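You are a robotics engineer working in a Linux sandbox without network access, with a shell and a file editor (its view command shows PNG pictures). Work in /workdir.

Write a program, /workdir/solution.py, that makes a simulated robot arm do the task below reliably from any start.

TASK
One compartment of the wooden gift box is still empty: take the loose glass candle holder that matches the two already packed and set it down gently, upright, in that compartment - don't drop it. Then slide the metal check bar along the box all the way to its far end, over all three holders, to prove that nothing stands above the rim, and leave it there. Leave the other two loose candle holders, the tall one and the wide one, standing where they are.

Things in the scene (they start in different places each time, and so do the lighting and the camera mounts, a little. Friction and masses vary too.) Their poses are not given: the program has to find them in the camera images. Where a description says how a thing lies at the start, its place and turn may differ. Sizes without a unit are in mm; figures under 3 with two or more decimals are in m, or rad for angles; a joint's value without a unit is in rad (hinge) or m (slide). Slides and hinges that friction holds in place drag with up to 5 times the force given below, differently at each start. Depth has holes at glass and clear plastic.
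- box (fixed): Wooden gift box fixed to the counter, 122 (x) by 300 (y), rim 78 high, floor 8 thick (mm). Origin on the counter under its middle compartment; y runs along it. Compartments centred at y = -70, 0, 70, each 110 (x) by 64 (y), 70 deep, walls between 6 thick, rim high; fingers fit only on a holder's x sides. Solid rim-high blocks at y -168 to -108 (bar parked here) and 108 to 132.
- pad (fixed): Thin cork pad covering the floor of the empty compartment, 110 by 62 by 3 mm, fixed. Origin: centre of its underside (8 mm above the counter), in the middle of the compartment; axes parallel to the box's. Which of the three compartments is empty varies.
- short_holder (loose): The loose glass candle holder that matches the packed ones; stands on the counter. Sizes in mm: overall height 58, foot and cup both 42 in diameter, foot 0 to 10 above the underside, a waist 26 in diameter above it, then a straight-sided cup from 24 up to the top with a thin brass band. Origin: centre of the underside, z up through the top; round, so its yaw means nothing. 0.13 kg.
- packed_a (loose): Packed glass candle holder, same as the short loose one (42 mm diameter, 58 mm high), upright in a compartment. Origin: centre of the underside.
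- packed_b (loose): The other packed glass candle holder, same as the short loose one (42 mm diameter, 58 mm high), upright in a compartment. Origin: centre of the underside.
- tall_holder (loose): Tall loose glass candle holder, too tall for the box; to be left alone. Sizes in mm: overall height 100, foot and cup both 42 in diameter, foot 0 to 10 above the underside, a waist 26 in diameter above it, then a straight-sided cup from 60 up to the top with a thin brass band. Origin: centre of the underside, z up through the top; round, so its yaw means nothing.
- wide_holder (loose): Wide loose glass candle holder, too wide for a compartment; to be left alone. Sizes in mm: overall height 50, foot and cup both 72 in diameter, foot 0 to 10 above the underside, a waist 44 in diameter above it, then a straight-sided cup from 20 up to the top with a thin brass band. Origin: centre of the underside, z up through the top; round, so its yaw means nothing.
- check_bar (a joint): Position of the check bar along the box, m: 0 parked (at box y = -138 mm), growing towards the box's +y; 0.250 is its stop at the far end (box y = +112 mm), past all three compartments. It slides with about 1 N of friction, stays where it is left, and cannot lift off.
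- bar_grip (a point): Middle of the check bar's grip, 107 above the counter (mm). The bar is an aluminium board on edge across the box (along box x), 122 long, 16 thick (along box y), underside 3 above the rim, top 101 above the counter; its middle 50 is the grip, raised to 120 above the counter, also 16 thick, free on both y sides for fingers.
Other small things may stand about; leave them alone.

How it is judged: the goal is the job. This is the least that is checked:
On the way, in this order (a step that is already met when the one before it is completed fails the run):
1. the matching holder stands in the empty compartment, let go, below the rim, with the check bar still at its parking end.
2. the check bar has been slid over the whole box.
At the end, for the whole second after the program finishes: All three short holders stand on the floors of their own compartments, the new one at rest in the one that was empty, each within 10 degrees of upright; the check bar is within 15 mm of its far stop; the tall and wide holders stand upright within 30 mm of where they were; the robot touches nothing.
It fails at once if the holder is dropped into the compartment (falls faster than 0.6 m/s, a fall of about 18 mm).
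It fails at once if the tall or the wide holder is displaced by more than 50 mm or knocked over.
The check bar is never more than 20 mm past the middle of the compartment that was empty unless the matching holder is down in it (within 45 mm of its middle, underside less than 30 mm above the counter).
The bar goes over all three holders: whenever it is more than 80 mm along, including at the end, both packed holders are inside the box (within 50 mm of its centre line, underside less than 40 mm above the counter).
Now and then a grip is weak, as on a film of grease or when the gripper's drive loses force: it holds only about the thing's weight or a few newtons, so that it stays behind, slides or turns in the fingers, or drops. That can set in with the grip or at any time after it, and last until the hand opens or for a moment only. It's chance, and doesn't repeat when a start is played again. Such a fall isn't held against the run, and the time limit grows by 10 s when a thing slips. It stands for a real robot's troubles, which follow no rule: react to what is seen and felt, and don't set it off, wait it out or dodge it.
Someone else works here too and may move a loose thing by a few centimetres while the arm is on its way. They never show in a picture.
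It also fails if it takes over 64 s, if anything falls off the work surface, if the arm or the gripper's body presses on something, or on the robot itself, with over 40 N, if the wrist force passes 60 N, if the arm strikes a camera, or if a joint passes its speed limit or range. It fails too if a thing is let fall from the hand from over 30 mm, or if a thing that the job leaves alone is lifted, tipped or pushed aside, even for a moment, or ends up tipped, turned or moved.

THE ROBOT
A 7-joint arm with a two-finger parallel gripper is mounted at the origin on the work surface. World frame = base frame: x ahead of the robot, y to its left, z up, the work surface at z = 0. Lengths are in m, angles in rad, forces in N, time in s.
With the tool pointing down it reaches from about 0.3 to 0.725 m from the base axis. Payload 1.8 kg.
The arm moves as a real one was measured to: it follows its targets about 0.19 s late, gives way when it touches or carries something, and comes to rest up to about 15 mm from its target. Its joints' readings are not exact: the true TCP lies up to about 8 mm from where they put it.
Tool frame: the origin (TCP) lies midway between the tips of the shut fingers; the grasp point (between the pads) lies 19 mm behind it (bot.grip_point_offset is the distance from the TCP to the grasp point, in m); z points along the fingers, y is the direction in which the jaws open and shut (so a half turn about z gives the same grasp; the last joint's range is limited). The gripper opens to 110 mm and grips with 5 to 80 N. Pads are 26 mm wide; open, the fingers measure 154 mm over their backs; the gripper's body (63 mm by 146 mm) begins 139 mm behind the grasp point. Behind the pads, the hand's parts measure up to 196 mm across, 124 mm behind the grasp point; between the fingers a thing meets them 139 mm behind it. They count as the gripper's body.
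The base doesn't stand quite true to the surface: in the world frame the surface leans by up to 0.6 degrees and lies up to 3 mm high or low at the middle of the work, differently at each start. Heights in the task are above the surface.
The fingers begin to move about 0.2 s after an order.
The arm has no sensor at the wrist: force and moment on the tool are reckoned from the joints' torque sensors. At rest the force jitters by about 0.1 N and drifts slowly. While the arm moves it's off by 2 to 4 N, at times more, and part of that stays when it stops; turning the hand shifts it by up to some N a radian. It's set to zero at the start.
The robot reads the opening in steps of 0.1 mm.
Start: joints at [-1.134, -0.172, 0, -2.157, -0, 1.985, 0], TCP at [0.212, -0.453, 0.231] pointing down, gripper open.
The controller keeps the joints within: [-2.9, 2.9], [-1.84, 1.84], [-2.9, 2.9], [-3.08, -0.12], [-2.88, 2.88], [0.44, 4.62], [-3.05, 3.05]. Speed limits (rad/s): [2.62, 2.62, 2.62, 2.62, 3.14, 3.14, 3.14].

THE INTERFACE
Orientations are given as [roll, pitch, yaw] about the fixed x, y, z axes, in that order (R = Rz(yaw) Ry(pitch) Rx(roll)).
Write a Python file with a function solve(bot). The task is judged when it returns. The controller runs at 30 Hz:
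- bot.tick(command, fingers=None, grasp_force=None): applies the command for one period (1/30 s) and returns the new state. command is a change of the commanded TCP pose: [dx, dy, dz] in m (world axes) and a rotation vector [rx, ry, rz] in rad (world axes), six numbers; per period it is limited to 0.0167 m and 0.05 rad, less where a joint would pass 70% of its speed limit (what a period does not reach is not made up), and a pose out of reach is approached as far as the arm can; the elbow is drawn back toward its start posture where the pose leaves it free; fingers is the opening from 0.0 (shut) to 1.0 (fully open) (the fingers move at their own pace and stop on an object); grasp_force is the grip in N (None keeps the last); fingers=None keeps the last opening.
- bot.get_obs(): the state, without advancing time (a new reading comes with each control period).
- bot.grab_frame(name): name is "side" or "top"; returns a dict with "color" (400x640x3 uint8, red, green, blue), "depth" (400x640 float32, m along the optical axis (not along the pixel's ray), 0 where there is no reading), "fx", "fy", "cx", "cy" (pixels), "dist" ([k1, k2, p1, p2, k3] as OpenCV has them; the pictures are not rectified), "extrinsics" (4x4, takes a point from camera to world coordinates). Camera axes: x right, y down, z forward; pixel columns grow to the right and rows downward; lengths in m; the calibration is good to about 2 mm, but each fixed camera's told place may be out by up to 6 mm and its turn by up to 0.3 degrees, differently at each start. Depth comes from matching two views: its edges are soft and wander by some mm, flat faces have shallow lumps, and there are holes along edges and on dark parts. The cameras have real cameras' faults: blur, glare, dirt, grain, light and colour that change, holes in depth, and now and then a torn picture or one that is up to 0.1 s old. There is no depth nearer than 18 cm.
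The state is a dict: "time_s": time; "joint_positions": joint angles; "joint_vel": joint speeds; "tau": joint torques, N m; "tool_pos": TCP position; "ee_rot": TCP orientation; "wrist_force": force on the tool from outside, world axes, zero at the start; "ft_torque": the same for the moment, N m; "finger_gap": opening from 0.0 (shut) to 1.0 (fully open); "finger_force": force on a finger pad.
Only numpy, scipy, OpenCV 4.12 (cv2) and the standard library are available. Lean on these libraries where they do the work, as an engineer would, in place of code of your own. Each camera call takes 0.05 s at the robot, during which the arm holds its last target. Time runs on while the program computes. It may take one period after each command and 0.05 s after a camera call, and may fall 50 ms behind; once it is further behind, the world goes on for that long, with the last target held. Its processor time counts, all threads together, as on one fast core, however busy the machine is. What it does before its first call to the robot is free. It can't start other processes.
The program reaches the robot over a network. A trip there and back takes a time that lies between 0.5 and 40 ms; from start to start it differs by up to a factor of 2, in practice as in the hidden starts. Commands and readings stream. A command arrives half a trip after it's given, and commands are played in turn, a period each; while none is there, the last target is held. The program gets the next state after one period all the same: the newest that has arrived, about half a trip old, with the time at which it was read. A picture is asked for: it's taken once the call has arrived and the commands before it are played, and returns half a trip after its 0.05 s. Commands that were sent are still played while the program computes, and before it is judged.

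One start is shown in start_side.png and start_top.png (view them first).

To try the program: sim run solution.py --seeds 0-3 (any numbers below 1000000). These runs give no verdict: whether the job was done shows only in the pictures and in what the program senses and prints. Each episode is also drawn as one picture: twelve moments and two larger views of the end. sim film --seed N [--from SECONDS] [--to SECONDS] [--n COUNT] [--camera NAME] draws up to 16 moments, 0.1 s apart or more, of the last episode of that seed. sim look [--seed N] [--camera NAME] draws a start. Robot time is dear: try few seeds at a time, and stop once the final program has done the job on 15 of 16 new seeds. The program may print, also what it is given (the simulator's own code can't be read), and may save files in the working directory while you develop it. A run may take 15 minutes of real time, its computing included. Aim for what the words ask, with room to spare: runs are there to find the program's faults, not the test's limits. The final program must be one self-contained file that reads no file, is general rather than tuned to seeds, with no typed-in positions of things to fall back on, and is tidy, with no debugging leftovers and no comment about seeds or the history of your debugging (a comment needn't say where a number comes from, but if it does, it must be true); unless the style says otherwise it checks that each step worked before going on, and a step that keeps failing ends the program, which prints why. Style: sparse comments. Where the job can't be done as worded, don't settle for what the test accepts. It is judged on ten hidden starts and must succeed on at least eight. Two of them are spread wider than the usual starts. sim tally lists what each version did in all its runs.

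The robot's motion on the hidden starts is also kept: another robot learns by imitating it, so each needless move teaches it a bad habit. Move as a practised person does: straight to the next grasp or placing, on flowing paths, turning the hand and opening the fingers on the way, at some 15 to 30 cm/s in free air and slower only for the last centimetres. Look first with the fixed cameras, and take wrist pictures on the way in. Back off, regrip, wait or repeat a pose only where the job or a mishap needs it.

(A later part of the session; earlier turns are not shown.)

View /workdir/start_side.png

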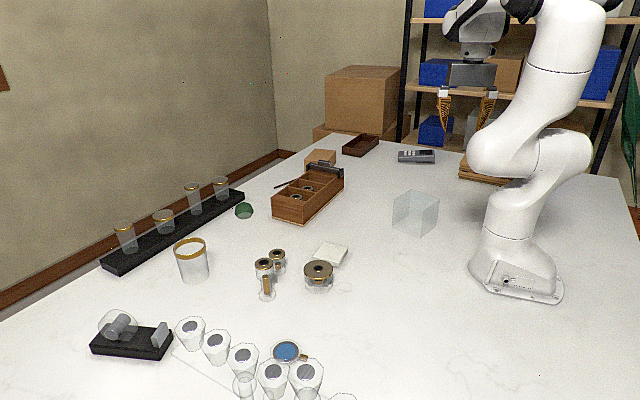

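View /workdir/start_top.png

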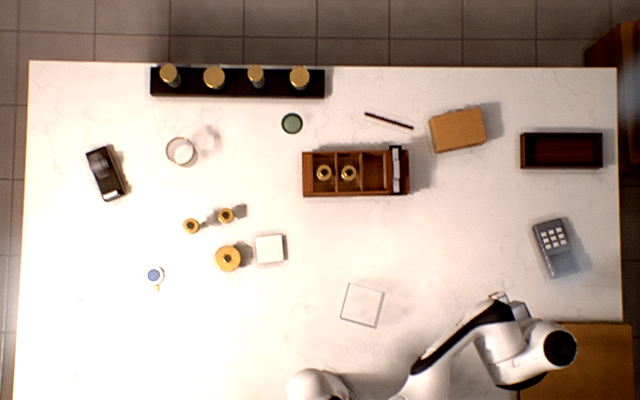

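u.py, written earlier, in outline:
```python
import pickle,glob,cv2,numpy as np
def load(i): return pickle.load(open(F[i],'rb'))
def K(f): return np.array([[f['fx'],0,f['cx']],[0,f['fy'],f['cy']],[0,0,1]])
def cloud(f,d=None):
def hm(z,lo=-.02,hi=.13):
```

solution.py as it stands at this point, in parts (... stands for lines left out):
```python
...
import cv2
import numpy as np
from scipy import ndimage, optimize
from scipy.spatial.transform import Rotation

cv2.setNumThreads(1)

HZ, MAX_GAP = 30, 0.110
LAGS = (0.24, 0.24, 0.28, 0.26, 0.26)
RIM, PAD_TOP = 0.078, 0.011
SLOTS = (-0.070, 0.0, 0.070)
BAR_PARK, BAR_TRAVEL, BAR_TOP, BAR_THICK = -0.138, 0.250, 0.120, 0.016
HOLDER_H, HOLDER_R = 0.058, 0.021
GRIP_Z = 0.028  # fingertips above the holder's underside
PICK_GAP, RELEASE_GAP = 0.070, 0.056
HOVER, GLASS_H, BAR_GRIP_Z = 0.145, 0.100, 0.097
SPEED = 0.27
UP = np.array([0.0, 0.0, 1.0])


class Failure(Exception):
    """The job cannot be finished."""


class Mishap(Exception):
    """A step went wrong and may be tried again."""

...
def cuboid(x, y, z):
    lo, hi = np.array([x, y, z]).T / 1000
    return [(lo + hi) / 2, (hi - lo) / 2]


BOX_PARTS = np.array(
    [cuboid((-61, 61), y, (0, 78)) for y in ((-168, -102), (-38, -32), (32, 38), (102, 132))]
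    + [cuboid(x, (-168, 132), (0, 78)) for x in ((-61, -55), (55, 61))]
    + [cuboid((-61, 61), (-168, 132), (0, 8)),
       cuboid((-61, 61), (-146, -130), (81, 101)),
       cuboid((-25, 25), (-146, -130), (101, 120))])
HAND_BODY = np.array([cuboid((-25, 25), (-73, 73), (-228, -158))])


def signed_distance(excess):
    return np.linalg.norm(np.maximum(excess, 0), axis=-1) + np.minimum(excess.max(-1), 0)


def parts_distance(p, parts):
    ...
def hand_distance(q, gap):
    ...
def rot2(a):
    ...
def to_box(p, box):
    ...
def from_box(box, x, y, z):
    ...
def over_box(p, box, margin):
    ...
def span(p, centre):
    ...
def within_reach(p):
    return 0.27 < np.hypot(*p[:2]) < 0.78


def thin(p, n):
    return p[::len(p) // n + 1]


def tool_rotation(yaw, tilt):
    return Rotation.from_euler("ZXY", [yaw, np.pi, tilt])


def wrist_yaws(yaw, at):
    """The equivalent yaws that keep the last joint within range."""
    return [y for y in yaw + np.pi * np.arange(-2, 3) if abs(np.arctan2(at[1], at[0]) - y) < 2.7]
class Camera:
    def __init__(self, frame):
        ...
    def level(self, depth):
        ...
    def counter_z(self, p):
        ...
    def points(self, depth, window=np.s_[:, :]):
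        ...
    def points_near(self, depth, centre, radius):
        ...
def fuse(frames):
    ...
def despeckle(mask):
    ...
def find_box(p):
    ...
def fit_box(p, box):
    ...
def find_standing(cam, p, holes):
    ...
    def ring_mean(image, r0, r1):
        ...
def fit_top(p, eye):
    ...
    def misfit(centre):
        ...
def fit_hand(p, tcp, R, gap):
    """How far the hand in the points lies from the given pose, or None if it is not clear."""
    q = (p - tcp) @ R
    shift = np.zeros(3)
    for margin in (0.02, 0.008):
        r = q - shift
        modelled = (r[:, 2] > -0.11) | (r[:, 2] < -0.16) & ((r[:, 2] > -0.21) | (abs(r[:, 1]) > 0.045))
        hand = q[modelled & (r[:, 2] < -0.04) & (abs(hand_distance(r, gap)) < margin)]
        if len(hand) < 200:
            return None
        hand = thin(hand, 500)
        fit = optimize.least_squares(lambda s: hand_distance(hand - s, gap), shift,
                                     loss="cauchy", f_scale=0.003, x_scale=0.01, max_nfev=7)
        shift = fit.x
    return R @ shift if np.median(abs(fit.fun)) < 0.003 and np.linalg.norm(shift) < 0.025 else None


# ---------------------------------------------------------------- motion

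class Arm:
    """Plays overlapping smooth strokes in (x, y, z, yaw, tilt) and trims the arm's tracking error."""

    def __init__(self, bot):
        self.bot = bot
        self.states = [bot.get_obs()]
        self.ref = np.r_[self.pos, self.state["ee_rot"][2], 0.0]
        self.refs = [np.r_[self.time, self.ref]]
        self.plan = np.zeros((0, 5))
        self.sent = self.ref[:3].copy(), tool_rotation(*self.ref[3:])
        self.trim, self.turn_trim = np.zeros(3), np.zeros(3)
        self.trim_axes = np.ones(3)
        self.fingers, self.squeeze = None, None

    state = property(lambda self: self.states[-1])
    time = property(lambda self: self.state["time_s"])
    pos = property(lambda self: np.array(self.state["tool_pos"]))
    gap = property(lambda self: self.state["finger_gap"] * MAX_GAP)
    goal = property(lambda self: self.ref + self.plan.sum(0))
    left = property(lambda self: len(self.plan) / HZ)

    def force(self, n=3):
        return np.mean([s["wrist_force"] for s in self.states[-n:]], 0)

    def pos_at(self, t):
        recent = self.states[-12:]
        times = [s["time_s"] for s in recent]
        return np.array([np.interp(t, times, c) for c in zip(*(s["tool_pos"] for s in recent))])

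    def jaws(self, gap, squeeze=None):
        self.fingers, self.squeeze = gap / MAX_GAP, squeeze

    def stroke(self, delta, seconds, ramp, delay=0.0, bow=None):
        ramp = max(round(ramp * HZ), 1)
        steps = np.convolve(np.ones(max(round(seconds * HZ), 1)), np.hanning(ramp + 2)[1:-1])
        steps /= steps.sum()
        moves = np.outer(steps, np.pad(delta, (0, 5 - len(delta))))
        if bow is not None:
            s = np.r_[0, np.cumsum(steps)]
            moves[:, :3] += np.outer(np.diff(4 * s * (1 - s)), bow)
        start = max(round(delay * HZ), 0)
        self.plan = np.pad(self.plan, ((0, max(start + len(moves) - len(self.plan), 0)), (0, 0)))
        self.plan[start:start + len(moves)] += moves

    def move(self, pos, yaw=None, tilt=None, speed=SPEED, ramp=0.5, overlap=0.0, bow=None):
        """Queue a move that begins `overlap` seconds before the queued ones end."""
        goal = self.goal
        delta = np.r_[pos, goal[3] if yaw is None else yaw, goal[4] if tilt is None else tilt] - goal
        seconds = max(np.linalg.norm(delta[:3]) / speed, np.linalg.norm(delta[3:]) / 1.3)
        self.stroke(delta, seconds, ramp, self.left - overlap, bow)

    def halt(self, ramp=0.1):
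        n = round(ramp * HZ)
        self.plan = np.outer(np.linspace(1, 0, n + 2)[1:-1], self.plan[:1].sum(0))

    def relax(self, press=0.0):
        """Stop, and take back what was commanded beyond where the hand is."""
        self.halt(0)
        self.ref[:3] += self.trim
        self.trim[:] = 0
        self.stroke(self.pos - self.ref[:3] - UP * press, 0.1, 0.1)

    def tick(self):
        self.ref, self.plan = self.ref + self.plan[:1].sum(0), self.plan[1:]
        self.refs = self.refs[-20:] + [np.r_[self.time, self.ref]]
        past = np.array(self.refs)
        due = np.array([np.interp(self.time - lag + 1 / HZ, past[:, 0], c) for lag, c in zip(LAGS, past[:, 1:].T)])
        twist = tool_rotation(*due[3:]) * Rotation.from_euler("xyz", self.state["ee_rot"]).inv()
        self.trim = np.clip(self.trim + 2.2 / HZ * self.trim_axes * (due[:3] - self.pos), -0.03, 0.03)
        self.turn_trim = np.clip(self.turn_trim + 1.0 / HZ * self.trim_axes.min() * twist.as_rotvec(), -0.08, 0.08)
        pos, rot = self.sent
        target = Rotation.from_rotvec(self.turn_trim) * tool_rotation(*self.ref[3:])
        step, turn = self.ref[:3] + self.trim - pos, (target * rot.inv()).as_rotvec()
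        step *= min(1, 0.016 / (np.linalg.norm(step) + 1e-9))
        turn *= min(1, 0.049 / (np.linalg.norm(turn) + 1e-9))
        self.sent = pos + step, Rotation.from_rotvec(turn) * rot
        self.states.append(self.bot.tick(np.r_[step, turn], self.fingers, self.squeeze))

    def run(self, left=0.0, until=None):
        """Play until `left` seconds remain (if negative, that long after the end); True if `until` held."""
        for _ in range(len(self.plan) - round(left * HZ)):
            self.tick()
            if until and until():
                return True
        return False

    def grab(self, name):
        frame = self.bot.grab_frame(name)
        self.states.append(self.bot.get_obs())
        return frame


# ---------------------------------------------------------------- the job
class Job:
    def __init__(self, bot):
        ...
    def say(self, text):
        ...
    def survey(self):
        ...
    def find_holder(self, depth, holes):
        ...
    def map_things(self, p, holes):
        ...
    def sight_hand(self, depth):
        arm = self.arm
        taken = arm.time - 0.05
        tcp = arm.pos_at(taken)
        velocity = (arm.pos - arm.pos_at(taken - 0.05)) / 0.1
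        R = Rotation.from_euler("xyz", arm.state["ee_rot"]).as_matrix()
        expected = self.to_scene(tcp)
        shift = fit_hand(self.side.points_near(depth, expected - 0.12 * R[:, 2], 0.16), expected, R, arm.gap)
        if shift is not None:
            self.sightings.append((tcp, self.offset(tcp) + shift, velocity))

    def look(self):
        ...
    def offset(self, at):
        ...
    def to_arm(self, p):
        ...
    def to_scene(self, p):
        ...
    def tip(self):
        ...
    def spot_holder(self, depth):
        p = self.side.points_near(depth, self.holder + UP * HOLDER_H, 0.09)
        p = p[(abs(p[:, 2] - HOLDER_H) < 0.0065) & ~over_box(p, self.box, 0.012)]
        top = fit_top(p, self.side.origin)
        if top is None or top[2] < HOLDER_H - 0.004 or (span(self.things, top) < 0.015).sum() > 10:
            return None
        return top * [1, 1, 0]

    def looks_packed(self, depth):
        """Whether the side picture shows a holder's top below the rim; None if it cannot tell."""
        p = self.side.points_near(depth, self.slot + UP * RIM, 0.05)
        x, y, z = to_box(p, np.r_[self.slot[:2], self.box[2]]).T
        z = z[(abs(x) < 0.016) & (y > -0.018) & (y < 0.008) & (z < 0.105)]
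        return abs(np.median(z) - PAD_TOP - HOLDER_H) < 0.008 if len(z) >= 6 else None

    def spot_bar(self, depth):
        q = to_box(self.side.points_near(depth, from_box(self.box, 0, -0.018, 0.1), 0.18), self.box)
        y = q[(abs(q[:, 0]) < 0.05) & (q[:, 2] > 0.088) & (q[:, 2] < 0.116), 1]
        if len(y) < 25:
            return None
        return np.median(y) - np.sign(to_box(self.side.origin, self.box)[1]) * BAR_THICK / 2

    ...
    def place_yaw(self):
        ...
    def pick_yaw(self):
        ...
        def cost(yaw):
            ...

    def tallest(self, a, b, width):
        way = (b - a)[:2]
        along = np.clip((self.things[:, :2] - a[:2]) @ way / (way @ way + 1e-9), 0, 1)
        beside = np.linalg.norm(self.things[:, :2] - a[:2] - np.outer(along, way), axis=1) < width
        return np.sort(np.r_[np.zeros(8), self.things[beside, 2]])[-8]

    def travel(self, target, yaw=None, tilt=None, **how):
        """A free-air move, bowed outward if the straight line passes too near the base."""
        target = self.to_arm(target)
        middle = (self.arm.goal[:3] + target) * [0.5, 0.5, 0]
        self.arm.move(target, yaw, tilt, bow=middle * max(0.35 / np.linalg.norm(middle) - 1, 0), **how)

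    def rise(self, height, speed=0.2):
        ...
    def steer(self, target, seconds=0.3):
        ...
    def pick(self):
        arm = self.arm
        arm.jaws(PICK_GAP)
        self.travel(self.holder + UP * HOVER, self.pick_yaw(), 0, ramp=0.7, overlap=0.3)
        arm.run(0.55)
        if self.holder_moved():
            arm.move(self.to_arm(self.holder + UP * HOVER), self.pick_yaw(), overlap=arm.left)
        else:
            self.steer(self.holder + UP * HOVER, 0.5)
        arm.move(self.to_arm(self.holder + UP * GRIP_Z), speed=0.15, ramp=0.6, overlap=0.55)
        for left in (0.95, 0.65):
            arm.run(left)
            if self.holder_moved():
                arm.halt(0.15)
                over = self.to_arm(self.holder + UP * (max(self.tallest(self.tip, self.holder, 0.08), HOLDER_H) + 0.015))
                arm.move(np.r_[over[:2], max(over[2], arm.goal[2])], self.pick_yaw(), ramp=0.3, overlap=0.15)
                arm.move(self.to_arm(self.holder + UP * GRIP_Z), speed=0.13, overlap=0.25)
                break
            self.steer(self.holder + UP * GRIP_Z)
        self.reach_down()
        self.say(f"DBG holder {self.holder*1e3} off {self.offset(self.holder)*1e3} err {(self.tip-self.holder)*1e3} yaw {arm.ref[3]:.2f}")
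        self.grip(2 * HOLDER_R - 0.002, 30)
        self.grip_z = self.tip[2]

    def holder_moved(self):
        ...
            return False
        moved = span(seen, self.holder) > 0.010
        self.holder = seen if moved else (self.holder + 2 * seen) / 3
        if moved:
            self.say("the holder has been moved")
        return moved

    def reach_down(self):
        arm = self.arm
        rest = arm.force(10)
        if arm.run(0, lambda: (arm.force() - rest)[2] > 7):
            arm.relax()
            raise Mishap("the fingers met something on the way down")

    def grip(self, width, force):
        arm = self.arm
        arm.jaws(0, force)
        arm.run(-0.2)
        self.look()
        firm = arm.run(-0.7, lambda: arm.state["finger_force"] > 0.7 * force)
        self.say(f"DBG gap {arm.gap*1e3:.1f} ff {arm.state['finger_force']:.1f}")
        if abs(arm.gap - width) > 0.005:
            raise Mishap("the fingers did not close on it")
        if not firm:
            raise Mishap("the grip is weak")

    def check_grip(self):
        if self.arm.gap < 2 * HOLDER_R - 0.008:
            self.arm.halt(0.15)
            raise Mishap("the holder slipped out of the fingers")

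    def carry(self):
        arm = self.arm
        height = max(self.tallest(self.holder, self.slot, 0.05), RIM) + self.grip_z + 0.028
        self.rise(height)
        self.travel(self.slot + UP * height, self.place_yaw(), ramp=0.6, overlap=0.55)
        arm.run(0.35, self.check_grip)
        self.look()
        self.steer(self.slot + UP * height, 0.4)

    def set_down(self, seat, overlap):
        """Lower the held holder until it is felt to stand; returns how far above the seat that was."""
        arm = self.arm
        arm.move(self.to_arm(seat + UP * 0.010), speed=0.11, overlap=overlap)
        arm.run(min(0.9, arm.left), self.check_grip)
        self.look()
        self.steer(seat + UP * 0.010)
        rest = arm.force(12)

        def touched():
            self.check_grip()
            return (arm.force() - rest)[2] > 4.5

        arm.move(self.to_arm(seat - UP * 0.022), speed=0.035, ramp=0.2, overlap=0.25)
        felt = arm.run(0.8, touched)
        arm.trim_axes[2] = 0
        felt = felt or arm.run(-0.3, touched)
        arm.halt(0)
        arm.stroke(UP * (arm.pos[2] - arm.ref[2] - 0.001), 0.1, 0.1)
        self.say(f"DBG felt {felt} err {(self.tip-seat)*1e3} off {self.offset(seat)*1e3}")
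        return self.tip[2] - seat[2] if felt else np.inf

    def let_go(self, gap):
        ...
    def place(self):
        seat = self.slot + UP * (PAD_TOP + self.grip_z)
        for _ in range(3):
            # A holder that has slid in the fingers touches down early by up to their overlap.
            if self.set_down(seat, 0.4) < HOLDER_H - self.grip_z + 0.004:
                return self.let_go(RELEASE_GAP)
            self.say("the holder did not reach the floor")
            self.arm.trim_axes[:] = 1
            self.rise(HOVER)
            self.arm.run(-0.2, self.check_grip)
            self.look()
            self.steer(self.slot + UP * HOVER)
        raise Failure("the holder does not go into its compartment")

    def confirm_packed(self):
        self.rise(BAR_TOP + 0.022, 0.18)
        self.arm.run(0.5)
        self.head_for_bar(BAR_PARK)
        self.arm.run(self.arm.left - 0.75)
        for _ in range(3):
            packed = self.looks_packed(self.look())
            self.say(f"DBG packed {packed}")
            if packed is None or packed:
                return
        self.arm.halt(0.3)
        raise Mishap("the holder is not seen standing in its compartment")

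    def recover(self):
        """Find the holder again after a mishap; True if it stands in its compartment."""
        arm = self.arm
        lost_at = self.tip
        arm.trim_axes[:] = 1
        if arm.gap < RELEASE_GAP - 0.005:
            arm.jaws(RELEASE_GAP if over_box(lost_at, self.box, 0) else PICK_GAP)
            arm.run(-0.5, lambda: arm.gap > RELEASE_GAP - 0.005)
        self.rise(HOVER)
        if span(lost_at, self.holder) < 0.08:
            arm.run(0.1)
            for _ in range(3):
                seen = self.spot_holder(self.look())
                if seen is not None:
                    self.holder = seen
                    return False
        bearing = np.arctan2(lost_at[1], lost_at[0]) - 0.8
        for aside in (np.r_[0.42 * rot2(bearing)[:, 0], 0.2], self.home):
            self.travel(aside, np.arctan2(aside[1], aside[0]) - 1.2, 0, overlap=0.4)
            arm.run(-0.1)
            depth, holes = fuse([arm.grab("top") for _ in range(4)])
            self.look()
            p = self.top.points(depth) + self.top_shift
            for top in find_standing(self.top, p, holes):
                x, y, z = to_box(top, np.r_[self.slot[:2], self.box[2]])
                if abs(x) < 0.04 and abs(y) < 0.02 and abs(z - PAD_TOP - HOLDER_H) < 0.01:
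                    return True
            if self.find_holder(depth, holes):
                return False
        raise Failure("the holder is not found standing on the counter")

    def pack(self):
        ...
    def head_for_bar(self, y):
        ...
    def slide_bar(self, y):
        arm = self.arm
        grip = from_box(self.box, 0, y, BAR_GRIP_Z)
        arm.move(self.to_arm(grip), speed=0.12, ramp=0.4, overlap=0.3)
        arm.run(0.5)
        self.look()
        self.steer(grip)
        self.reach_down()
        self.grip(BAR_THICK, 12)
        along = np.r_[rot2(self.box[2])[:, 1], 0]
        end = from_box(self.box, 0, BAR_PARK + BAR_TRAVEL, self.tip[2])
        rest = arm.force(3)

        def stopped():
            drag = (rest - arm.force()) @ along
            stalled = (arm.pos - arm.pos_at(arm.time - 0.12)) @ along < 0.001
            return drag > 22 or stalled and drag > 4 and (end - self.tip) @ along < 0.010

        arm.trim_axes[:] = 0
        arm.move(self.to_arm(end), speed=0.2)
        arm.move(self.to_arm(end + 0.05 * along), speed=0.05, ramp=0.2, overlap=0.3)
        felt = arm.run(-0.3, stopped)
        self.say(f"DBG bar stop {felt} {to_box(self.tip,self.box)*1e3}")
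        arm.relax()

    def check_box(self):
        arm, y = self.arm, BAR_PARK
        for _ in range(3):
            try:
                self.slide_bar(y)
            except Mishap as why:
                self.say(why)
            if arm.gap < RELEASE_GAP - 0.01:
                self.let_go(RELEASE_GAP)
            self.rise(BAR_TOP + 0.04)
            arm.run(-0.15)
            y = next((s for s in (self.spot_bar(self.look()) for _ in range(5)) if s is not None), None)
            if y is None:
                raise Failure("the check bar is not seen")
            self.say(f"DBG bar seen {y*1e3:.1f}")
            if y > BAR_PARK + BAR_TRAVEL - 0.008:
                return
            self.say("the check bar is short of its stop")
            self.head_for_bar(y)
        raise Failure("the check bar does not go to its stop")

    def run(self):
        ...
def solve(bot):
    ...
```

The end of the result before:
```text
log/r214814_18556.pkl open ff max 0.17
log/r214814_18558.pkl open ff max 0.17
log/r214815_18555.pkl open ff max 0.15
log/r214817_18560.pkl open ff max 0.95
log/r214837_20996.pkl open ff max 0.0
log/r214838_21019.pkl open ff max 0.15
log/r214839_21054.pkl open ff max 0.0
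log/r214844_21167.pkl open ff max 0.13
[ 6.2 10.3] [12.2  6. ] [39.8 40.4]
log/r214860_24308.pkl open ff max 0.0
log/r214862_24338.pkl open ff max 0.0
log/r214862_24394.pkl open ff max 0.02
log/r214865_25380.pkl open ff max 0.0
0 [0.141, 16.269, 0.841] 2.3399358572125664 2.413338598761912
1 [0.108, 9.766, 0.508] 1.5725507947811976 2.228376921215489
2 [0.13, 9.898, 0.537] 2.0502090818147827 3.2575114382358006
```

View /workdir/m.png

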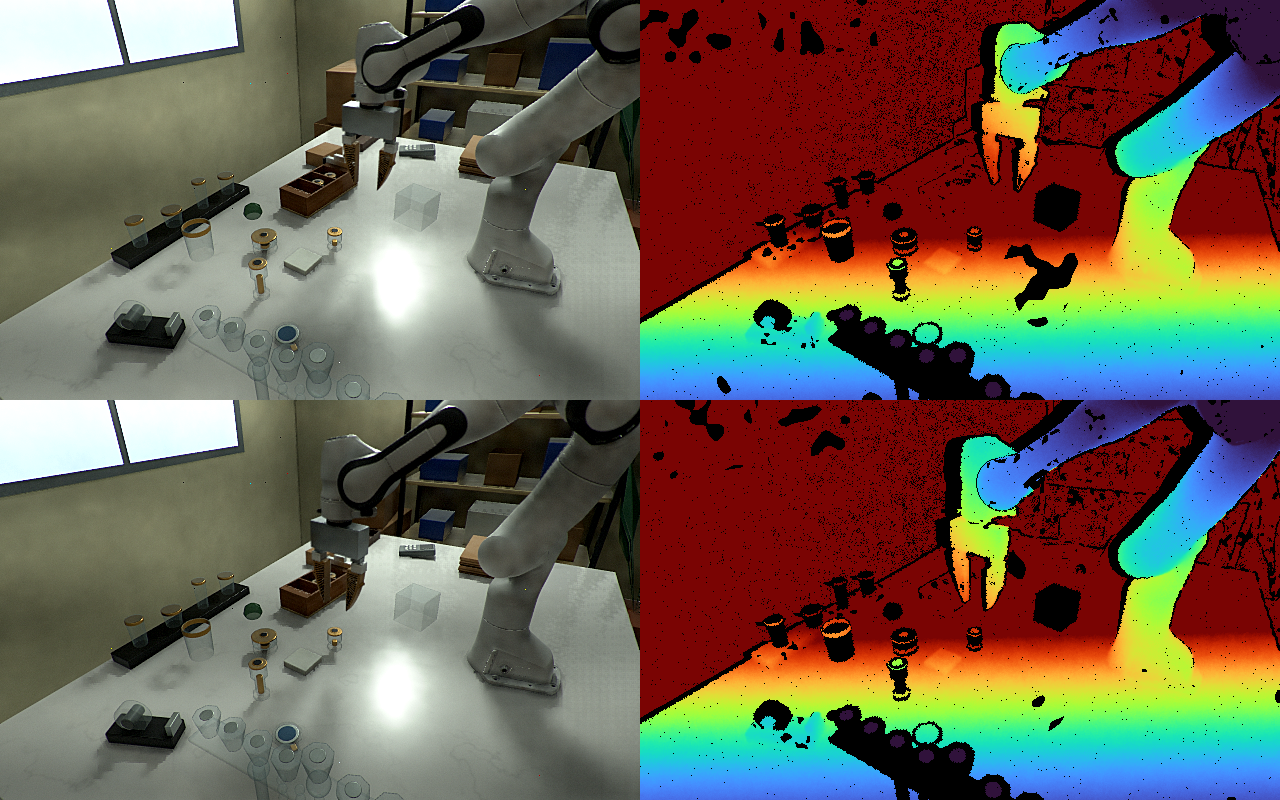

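```bash
cd /workdir; cat > v.py <<'E'
from u import *
import solution as S, time
from solution import *
np.set_printoptions(precision=1,suppress=True,linewidth=200)
cases=[]
for fn in sorted(glob.glob('log/r2148*')):
    D=pickle.load(open(fn,'rb')); Fs=[(f,o) for n,f,o in D['F'] if n=='side']; cam=Camera(Fs[0][0])
    L=D['L']; t=np.array([l[0]['time_s'] for l in L]); p=np.array([l[0]['tool_pos'] for l in L]); med=np.median([s[1] for s in D['sight']],0)
    for k,(f,o) in enumerate(Fs[2:]):
        tcp=np.array([np.interp(o['time_s']-.05,t,p[:,a]) for a in range(3)])+med; R=Rotation.from_euler('xyz',o['ee_rot']).as_matrix()
        cases.append((k,cam.points_near(f['depth'],tcp-.12*R[:,2],.17),tcp,R,o['finger_gap']*.11))
def mk(margins,scales,nf,low):
  def fit_hand(p, tcp, R, gap):
    q = thin((p - tcp) @ R,2000)
    shift = np.zeros(3)
    for margin,sc in zip(margins,scales):
        r = q - shift
        body=(r[:,2]<-0.16)|(r[:,2]<-.135)&(abs(r[:,1])<gap/2+.005)&low
        modelled = (r[:, 2] > -0.11)&(r[:,2]<-.04) | body & ((r[:, 2] > -0.21) | (abs(r[:, 1]) > 0.045))
        hand = q[modelled & (abs(hand_distance(r, gap)) < margin)]
        if len(hand) < 150: return None
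        hand = thin(hand, 700)
        fit = optimize.least_squares(lambda s: hand_distance(hand - s, gap), shift,loss="cauchy", f_scale=sc, x_scale=0.01, max_nfev=nf)
        shift = fit.x
    return R @ shift if np.median(abs(fit.fun)) < 0.003 and np.linalg.norm(shift) < 0.03 else None
  return fit_hand
for name,fh in [('old',S.fit_hand),('low',mk((.02,.008),(.003,.003),7,True)),('soft',mk((.025,.012),(.02,.004),7,True)),('soft nolow',mk((.025,.012),(.02,.004),7,False)),('soft3',mk((.025,.02,.012),(.02,.008,.004),4,True))]:
    rng=np.random.default_rng(0); E=[];t0=time.process_time();nn=0
    for k,p,tcp,R,gap in cases:
        for j in range(4):
            d=rng.normal(size=3)*.006; s=fh(p,tcp+d,R,gap)
            if s is None: nn+=1
            else: E.append(np.r_[k,(s+d)*1e3])
    E=np.array(E); print(name,'none',nn,'ms',(time.process_time()-t0)/len(cases)/4*1e3,'z mean',E[:,3].mean().round(1),'std',E[:,1:].std(0),'|z|>6:',(abs(E[:,3]-np.median(E[:,3]))>6).sum(),'/',len(E),np.array([E[E[:,0]==k,3].std() for k in range(11)]),np.array([E[E[:,0]==k,3].mean() for k in range(11)]))
E
OPENBLAS_NUM_THREADS=1 python3 v.py
```

```text
old none 3 ms 7.741783571969697 z mean 1.0 std [2.7 1.9 4.1] |z|>6: 36 / 525 [6.6 2.8 1.  3.8 1.3 1.4 3.3 7.7 3.4 1.4 1. ] [ 4.5  1.2  0.9  1.5 -0.  -0.2  0.6  3.6  0.4 -1.9  0.8]
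low none 8 ms 7.80067390340909 z mean -0.2 std [2.7 1.8 1.5] |z|>6: 2 / 520 [1.5 1.9 1.  1.2 1.3 0.8 1.  1.4 0.9 1.5 0.7] [-0.2  0.6  0.8  0.9 -0.  -0.7 -0.3 -0.6 -0.5 -2.1  0.5]
soft none 15 ms 7.780369390151517 z mean -0.2 std [2.8 2.3 1.8] |z|>6: 2 / 513 [1.3 1.2 0.9 2.8 1.4 1.7 1.  1.6 1.  1.5 0.8] [-0.2  0.4  0.8  1.2 -0.2 -0.5 -0.4 -0.9 -0.7 -2.5  0.4]
soft nolow none 17 ms 7.567676323863638 z mean 1.9 std [2.8 2.3 6.3] |z|>6: 52 / 511 [8.2 5.9 6.2 5.5 5.6 8.1 7.3 8.1 1.6 1.6 0.8] [ 6.7  2.   2.8  2.1  1.1  2.4  2.8  3.4 -0.1 -2.1  0.7]
soft3 none 18 ms 7.969873517045458 z mean -0.2 std [2.7 2.3 1.7] |z|>6: 2 / 510 [1.4 1.2 1.1 2.5 1.4 1.5 1.1 1.8 1.  1.5 0.8] [-0.3  0.3  0.8  1.2 -0.2 -0.5 -0.4 -0.9 -0.7 -2.5  0.4]
```

```bash
cd /workdir; python3 - <<'E'
s=open('solution.py').read()
def rep(a,b,n=1):
    global s
    assert s.count(a)==n,(a,s.count(a))
    s=s.replace(a,b)
def between(a,b,new):
    global s
    i=s.index(a); j=s.index(b,i); s=s[:i]+new+s[j:]
between("HZ, MAX_GAP","class Failure",'''HZ, MAX_GAP = 30, 0.110
RIM, PAD_TOP, SLOTS = 0.078, 0.011, (-0.070, 0.0, 0.070)
BAR_PARK, BAR_END, BAR_TOP, BAR_THICK = -0.138, 0.112, 0.120, 0.016
HOLDER_H, HOLDER_R, GLASS_H = 0.058, 0.021, 0.100
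GRIP_Z, BAR_GRIP_Z, HOVER = 0.029, 0.097, 0.145  # fingertip heights
PICK_GAP, RELEASE_GAP = 0.070, 0.055
UP = np.array([0.0, 0.0, 1.0])


''')
rep("HAND_BODY = np.array([cuboid((-25, 25), (-73, 73), (-228, -158))])","HAND_BODY = np.array([cuboid((-25, 25), (-73, 73), (-228, -158))])  # as the camera sees it")
rep('''def tool_rotation(yaw, tilt):
    return Rotation.from_euler("ZXY", [yaw, np.pi, tilt])''','''def tool_rotation(yaw):
    return Rotation.from_euler("xyz", [np.pi, 0, yaw])''')
between("    q = (p - tcp) @ R\n","        fit = optimize.least_squares(lambda s","""    q = thin((p - tcp) @ R, 2500)
    shift = np.zeros(3)
    for margin in (0.02, 0.008):
        y, z = abs(q[:, 1] - shift[1]), q[:, 2] - shift[2]
        fingers = (z > -0.11) & (z < -0.04)
        body = ((z < -0.16) | (z < -0.135) & (y < gap / 2 + 0.005)) & ((z > -0.21) | (y > 0.045))
        hand = thin(q[(fingers | body) & (abs(hand_distance(q - shift, gap)) < margin)], 700)
        if len(hand) < 150:
            return None
""")
rep("np.linalg.norm(shift) < 0.025","np.linalg.norm(shift) < 0.03")
between("class Arm:","    def run(self, left",'''class Arm:
    """Plays overlapping smooth strokes in (x, y, z, yaw) and trims away the arm's tracking error."""

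    # The arm answers a command like a delay followed by a damped spring.
    AGES = np.arange(0.0, 0.7, 0.02)
    RESPONSE = np.exp(-6.6 * AGES) * np.sin(8.8 * AGES)
    DELAY = 0.135

    def __init__(self, bot):
        self.bot = bot
        self.states = [bot.get_obs()]
        self.ref = np.r_[self.pos, self.state["ee_rot"][2]]
        self.plan = np.zeros((0, 4))
        self.sent_pos, self.sent_rot = self.pos, tool_rotation(self.ref[3])
        self.history = [np.r_[self.time, self.ref]]
        self.trim, self.turn_trim = np.zeros(3), np.zeros(3)
        self.trim_axes = np.ones(3)
        self.fingers, self.squeeze = None, None

    state = property(lambda self: self.states[-1])
    time = property(lambda self: self.state["time_s"])
    pos = property(lambda self: np.array(self.state["tool_pos"]))
    gap = property(lambda self: self.state["finger_gap"] * MAX_GAP)
    goal = property(lambda self: self.ref + self.plan.sum(0))
    left = property(lambda self: len(self.plan) / HZ)

    def mean(self, key, n=3):
        return np.mean([s[key] for s in self.states[-n:]], 0)

    def pos_at(self, t):
        recent = self.states[-12:]
        times = [s["time_s"] for s in recent]
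        return np.array([np.interp(t, times, c) for c in zip(*(s["tool_pos"] for s in recent))])

    def velocity(self):
        return (self.pos - self.pos_at(self.time - 0.1)) / 0.1

    def jaws(self, gap, squeeze=None):
        self.fingers, self.squeeze = gap / MAX_GAP, squeeze

    def stroke(self, delta, seconds, ramp, delay=0.0, bow=None):
        steps = np.convolve(np.ones(max(round(seconds * HZ), 1)), np.hanning(round(ramp * HZ) + 2)[1:-1])
        steps /= steps.sum()
        moves = np.outer(steps, np.pad(delta, (0, 4 - len(delta))))
        if bow is not None:
            s = np.r_[0, np.cumsum(steps)]
            moves[:, :3] += np.outer(np.diff(4 * s * (1 - s)), bow)
        start = max(round(delay * HZ), 0)
        self.plan = np.pad(self.plan, ((0, max(start + len(moves) - len(self.plan), 0)), (0, 0)))
        self.plan[start:start + len(moves)] += moves

    def move(self, pos, yaw=None, speed=0.27, ramp=0.5, overlap=0.0, bow=None):
        """Queue a move that begins `overlap` seconds before the queued ones end."""
        delta = np.r_[pos, self.goal[3] if yaw is None else yaw] - self.goal
        seconds = max(np.linalg.norm(delta[:3]) / speed, abs(delta[3]) / 1.3)
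        self.stroke(delta, seconds, ramp, self.left - overlap, bow)

    def halt(self, ramp):
        self.plan = np.outer(np.linspace(1, 0, round(ramp * HZ) + 2)[1:-1], self.plan[:1].sum(0))

    def relax(self, axes=(1, 1, 1)):
        """Stop, and take back what was commanded beyond where the hand is."""
        self.halt(0)
        self.stroke((self.pos - self.ref[:3]) * axes, 0.07, 0.07)

    def update_trim(self):
        past = np.array(self.history)
        times = self.time - self.DELAY - self.AGES
        due = np.average([np.interp(times, past[:, 0], c) for c in past[:, 1:].T], 1, self.RESPONSE)
        shortfall = due[:3] - self.pos
        self.trim = np.clip(self.trim + 3.0 / HZ * self.trim_axes * (shortfall - self.trim), -0.03, 0.03)
        twist = (tool_rotation(due[3]) * Rotation.from_euler("xyz", self.state["ee_rot"]).inv()).as_rotvec()
        self.turn_trim = np.clip(self.turn_trim + 0.8 / HZ * self.trim_axes.min() * twist, -0.08, 0.08)

    def tick(self):
        self.ref, self.plan = self.ref + self.plan[:1].sum(0), self.plan[1:]
        self.update_trim()
        target = Rotation.from_rotvec(self.turn_trim) * tool_rotation(self.ref[3])
        step = self.ref[:3] + self.trim - self.sent_pos
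        turn = (target * self.sent_rot.inv()).as_rotvec()
        step *= min(1, 0.016 / (np.linalg.norm(step) + 1e-9))
        turn *= min(1, 0.049 / (np.linalg.norm(turn) + 1e-9))
        self.sent_pos, self.sent_rot = self.sent_pos + step, Rotation.from_rotvec(turn) * self.sent_rot
        self.history = self.history[-30:] + [np.r_[self.time, self.sent_pos, self.ref[3]]]
        self.states.append(self.bot.tick(np.r_[step, turn], self.fingers, self.squeeze))

''')
rep('''        taken = arm.time - 0.05
        tcp = arm.pos_at(taken)
        velocity = (arm.pos - arm.pos_at(taken - 0.05)) / 0.1
''','''        tcp = arm.pos_at(arm.time - 0.05)
''')
rep("self.offset(tcp) + shift, velocity))","self.offset(tcp) + shift, arm.velocity()))")
rep("def travel(self, target, yaw=None, tilt=None, **how):","def travel(self, target, yaw, **how):")
rep("self.arm.move(target, yaw, tilt, bow","self.arm.move(target, yaw, bow")
rep("self.pick_yaw(), 0, ramp=0.7","self.pick_yaw(), ramp=0.7")
rep('''                arm.halt(0.15)
                over = self.to_arm(self.holder + UP * (max(self.tallest(self.tip, self.holder, 0.08), HOLDER_H) + 0.015))
''','''                arm.halt(0.15)
                clear = max(self.tallest(self.tip, self.holder, 0.08), HOLDER_H) + 0.015
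                over = self.to_arm(self.holder + UP * clear)
''')
between("    def reach_down(self):","    def carry(self):",'''    def reach_down(self):
        arm = self.arm
        rest = arm.mean("wrist_force", 10)
        if arm.run(0, lambda: (arm.mean("wrist_force") - rest)[2] > 7):
            arm.relax((0, 0, 1))
            raise Mishap("the fingers met something on the way down")

    def grip(self, width, force):
        arm = self.arm
        for _ in range(3):
            arm.jaws(0, force)
            arm.run(-0.2)
            self.look()
            firm = arm.run(-0.7, lambda: arm.state["finger_force"] > 0.7 * force)
            self.say(f"DBG gap {arm.gap*1e3:.1f} ff {arm.state['finger_force']:.1f}")
            if abs(arm.gap - width) > 0.005:
                raise Mishap("the fingers did not close on it")
            if firm:
                return
            self.say("the grip is weak")
            self.let_go(width + 0.025)
            arm.run(-0.1)
        raise Failure("the grip stays weak")

    def let_go(self, gap):
        arm = self.arm
        free = min(arm.gap + 0.005, gap - 0.005)
        arm.jaws(gap)
        if not arm.run(-1.5, lambda: arm.gap > free):
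            raise Failure("the fingers do not open")
        arm.trim_axes[:] = 1

    def check_grip(self):
        arm = self.arm
        if arm.gap < 2 * HOLDER_R - 0.008 or arm.mean("finger_force", 5) < 0.1:
            arm.halt(0.1)
            raise Mishap("the holder slipped out of the fingers")

''')
between("    def set_down(self","    def confirm_packed",'''    def set_down(self):
        """Lower the held holder until it is felt to stand; True if that is on the floor."""
        arm = self.arm
        seat = self.slot + UP * (PAD_TOP + self.grip_z)
        arm.move(self.to_arm(seat + UP * 0.010), speed=0.11, overlap=0.45)
        arm.run(0.9, self.check_grip)
        self.look()
        self.steer(seat + UP * 0.010)
        rest = arm.mean("wrist_force", 12)

        def touched():
            self.check_grip()
            push = (arm.mean("wrist_force") - rest)[2]
            return push > 15 or push > 3.5 and arm.velocity()[2] > -0.012

        arm.move(self.to_arm(seat - UP * 0.020), speed=0.035, ramp=0.2, overlap=0.25)
        felt = arm.run(0.9, touched)
        arm.trim_axes[2] = 0
        felt = felt or arm.run(-0.3, touched)
        arm.relax((0, 0, 1))
        early = self.tip[2] - seat[2]
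        self.say(f"DBG felt {felt} err {(self.tip-seat)*1e3} off {self.offset(seat)*1e3}")
        if early < 0.008:
            return felt or early < -0.008
        # A holder that has slid in the fingers touches down early, by up to their overlap.
        return felt and early < HOLDER_H - self.grip_z and self.looks_packed() is not False

    def place(self):
        for _ in range(3):
            if self.set_down():
                return self.let_go(RELEASE_GAP)
            self.say("the holder did not reach the floor")
            self.arm.trim_axes[:] = 1
            self.rise(HOVER)
            self.arm.run(-0.1, self.check_grip)
            self.look()
            self.steer(self.slot + UP * HOVER)
        raise Failure("the holder does not go into its compartment")

''')
between("    def looks_packed","    def spot_bar",'''    def looks_packed(self):
        """Whether the side camera shows a holder's top below the rim; None if it cannot tell."""
        for _ in range(3):
            p = self.side.points_near(self.look(), self.slot + UP * RIM, 0.05)
            x, y, z = to_box(p, np.r_[self.slot[:2], self.box[2]]).T
            z = z[(abs(x) < 0.016) & (y > -0.018) & (y < 0.008) & (z < 0.105)]
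            self.say(f"DBG packed {len(z)} {np.median(z) if len(z) else 0:.4f}")
            if len(z) < 4:
                return None
            if abs(np.median(z) - PAD_TOP - HOLDER_H) < 0.008:
                return True
        return False

''')
between("        for _ in range(3):\n            packed =","        self.rise(HOVER)\n        if span(lost_at",'''        if self.looks_packed() is False:
            self.arm.halt(0.3)
            raise Mishap("the holder is not seen standing in its compartment")

    def recover(self):
        """Find the holder again after a mishap; True if it stands in its compartment."""
        arm = self.arm
        lost_at = self.tip
        if arm.gap > 0.015 and arm.fingers == 0:
            self.let_go(max(RELEASE_GAP, arm.gap + 0.012))
        arm.trim_axes[:] = 1
''')
rep("bearing = np.arctan2(lost_at[1], lost_at[0]) - 0.8","bearing = max(np.arctan2(lost_at[1], lost_at[0]) - 0.8, np.arctan2(self.home[1], self.home[0]))")
rep("- 1.2, 0, overlap=0.4)","- 1.2, overlap=0.4)")
rep('''        end = from_box(self.box, 0, BAR_PARK + BAR_TRAVEL, self.tip[2])
        rest = arm.force(3)''','''        end = from_box(self.box, 0, BAR_END, self.tip[2])
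        rest = arm.mean("wrist_force")''')
rep('''            drag = (rest - arm.force()) @ along
            stalled = (arm.pos - arm.pos_at(arm.time - 0.12)) @ along < 0.001
''','''            drag = (rest - arm.mean("wrist_force")) @ along
            stalled = arm.velocity() @ along < 0.008
''')
rep('''arm.move(self.to_arm(end), speed=0.2)
        arm.move(self.to_arm(end + 0.05 * along), speed=0.05, ramp=0.2, overlap=0.3)''','''arm.move(self.to_arm(end - 0.012 * along), speed=0.2)
        arm.move(self.to_arm(end + 0.05 * along), speed=0.05, ramp=0.2, overlap=0.25)''')
rep('''            if arm.gap < RELEASE_GAP - 0.01:
                self.let_go(RELEASE_GAP)''','''            self.let_go(RELEASE_GAP)''')
rep("y > BAR_PARK + BAR_TRAVEL - 0.008","y > BAR_END - 0.008")
open('solution.py','w').write(s)
E
cat > fault.txt <<'E'

# fault injection: A stay behind, B slid 18 mm, C first insertion off by 20 mm, D bar stops short, E drop inside the compartment
_cg,_pick,_sd,_sb=Job.check_grip,Job.pick,Job.set_down,Job.slide_bar
def _check(self):
    st=self.__dict__.setdefault('st',0)
    if 'A' in MODE:
        if st==0: self.arm.jaws(0.05); self.arm.run(self.arm.left-0.15); self.st=1
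        if self.st==1:
            if self.tip[2]>0.045: self.arm.jaws(0,30); self.st=2; self.t0=self.arm.time
            return
        if self.st==2 and self.arm.time<self.t0+.25: return
    if 'E' in MODE:
        if st==0 and span(self.tip,self.slot)<.01 and self.tip[2]<0.09: self.arm.jaws(0.05); self.st=1
    _cg(self)
Job.check_grip=_check
def _p(self):
    global GRIP_Z
    if 'B' in MODE: GRIP_Z=0.047
    _pick(self)
    if 'B' in MODE: self.grip_z-=0.018
Job.pick=_p
def _s(self):
    if 'C' in MODE and not hasattr(self,'c'):
        self.c=1; k=self.slot; self.slot=k+[0,.02,0]; r=_sd(self); self.slot=k; return r
    return _sd(self)
Job.set_down=_s
def _b(self,y):
    global BAR_END
    if 'D' in MODE and not hasattr(self,'d'):
        self.d=1; BAR_END=-0.02; _sb(self,y); BAR_END=.112
    else: _sb(self,y)
Job.slide_bar=_b
E
for m in AD BC E; do (cat solution.py wrap.txt fault.txt; echo "MODE='$m'") > f_$m.py; done
sim run f_AD.py --seeds 12; sim run f_BC.py --seeds 21; sim run f_E.py --seeds 22
```

```text
seed 12: ran (24.23 s, 0.27 s of it while the program computed)
  peaks (forces smoothed over 0.04 s; joint_speed as a share of its limit): {'wrist_N': 9.07, 'joint_speed': 0.51}
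  printed:
      0.4 s  DBG box [609.2 -81.   -8.1] slot 0.07 shift [-2.1  4.4  0. ]
      3.2 s  DBG seen [ 1.5 -4.2  0. ] dist 102 z 159 off [1.3 8.8 6.2]
      3.7 s  DBG seen [-0.3 -0.   0. ] dist 16 z 144 off [-2.4  5.   7.9]
      4.0 s  DBG seen [ 0.8 -1.7  0. ] dist 5 z 110 off [-0.4  8.4  6.9]
      4.7 s  DBG holder [414.5 151.2   0. ] off [-0.4  8.4  6.9] err [-0.1  1.7 30.9] yaw -1.71
      5.0 s  DBG gap 39.4 ff 33.3
      5.8 s  the holder slipped out of the fingers
      7.1 s  DBG seen [-0.6  0.3  0. ] dist 65 z 144 off [-0.1  7.6  6.7]
      7.5 s  DBG seen [2.1 0.8 0. ] dist 15 z 138 off [-0.1  8.4  6.7]
      7.8 s  DBG seen [-0.1  0.6  0. ] dist 9 z 117 off [-0.4  8.4  6.7]
      8.5 s  DBG holder [415.9 151.3   0. ] off [-0.4  8.4  6.7] err [-4.7  1.4 31. ] yaw -1.71
      8.8 s  DBG gap 39.4 ff 33.2
     12.3 s  DBG felt True err [ 0.3 -0.7  0.6] off [-0.4  9.3  6.7]
     13.8 s  DBG packed 7 0.0721
     15.5 s  DBG gap 15.1 ff 15.0
     18.0 s  DBG bar stop False [-1.9 23.2 94.8]
     19.1 s  DBG bar seen 25.3
     19.1 s  the check bar is short of its stop
     20.4 s  DBG gap 15.2 ff 11.9
     21.8 s  DBG bar stop True [ -0.9 110.2  94.2]
     22.9 s  DBG bar seen 109.7
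     22.9 s  done
    /workdir/log/r215106_1948.pkl
seed 12 drawn, picture: /workdir/pics/film_36_12.png
1 run
seed 21: ran (16.42 s, 0.27 s of it while the program computed)
  peaks (forces smoothed over 0.04 s; joint_speed as a share of its limit): {'wrist_N': 12.92, 'joint_speed': 0.47}
  printed:
      0.4 s  DBG box [ 429.8 -215.1  -10.6] slot -0.07 shift [-12.4 -13.6   0. ]
      3.3 s  DBG seen [1.7 3.7 0. ] dist 93 z 156 off [-3.1 -0.3 -5.6]
      3.6 s  DBG seen [-0.7 -0.3  0. ] dist 28 z 146 off [-3.1  0.2 -5.8]
      4.0 s  DBG seen [ 1.8 -0.6  0. ] dist 1 z 123 off [-4.3 -0.4 -5.6]
      4.6 s  DBG holder [485.2 134.4   0. ] off [-4.3 -0.4 -5.6] err [ 0.8  3.  47.7] yaw -2.28
      5.0 s  DBG gap 38.9 ff 35.1
      8.6 s  DBG felt True err [-0.2 -7.4 18. ] off [-2.9 -1.9 -5.6]
      8.6 s  DBG packed 14 0.0735
     10.1 s  DBG packed 0 0.0000
     11.8 s  DBG gap 15.2 ff 11.8
     13.9 s  DBG bar stop True [  1.2 109.4  95.1]
     15.1 s  DBG bar seen 110.7
     15.1 s  done
    /workdir/log/r215128_3455.pkl
seed 21 drawn, picture: /workdir/pics/film_37_21.png
1 run
seed 22: ran (19.24 s, 0.34 s of it while the program computed)
  peaks (forces smoothed over 0.04 s; joint_speed as a share of its limit): {'wrist_N': 7.93, 'joint_speed': 0.45}
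  printed:
      0.4 s  DBG box [ 490.6 -126.9    3.5] slot 0.00 shift [-2.6  2.   0. ]
      3.9 s  DBG seen [ 0.1 -1.4  0. ] dist 91 z 159 off [-2.4 -0.4  0.3]
      4.4 s  DBG seen [ 0.2 -1.   0. ] dist 6 z 138 off [-2.8  1.   0.2]
      4.7 s  DBG seen [-0.7 -1.7  0. ] dist 3 z 106 off [-3.6 -0.2  0.3]
      5.4 s  DBG holder [569.3 294.5   0. ] off [-3.6 -0.2  0.3] err [ 1.   0.7 30.1] yaw -1.68
      5.7 s  DBG gap 39.4 ff 33.7
      9.3 s  the holder slipped out of the fingers
     14.6 s  DBG gap 15.3 ff 11.9
     16.7 s  DBG bar stop True [  5.2 108.7  94.2]
     17.9 s  DBG bar seen 108.6
     17.9 s  done
    /workdir/log/r215151_4926.pkl
seed 22 drawn, picture: /workdir/pics/film_38_22.png
1 run
```

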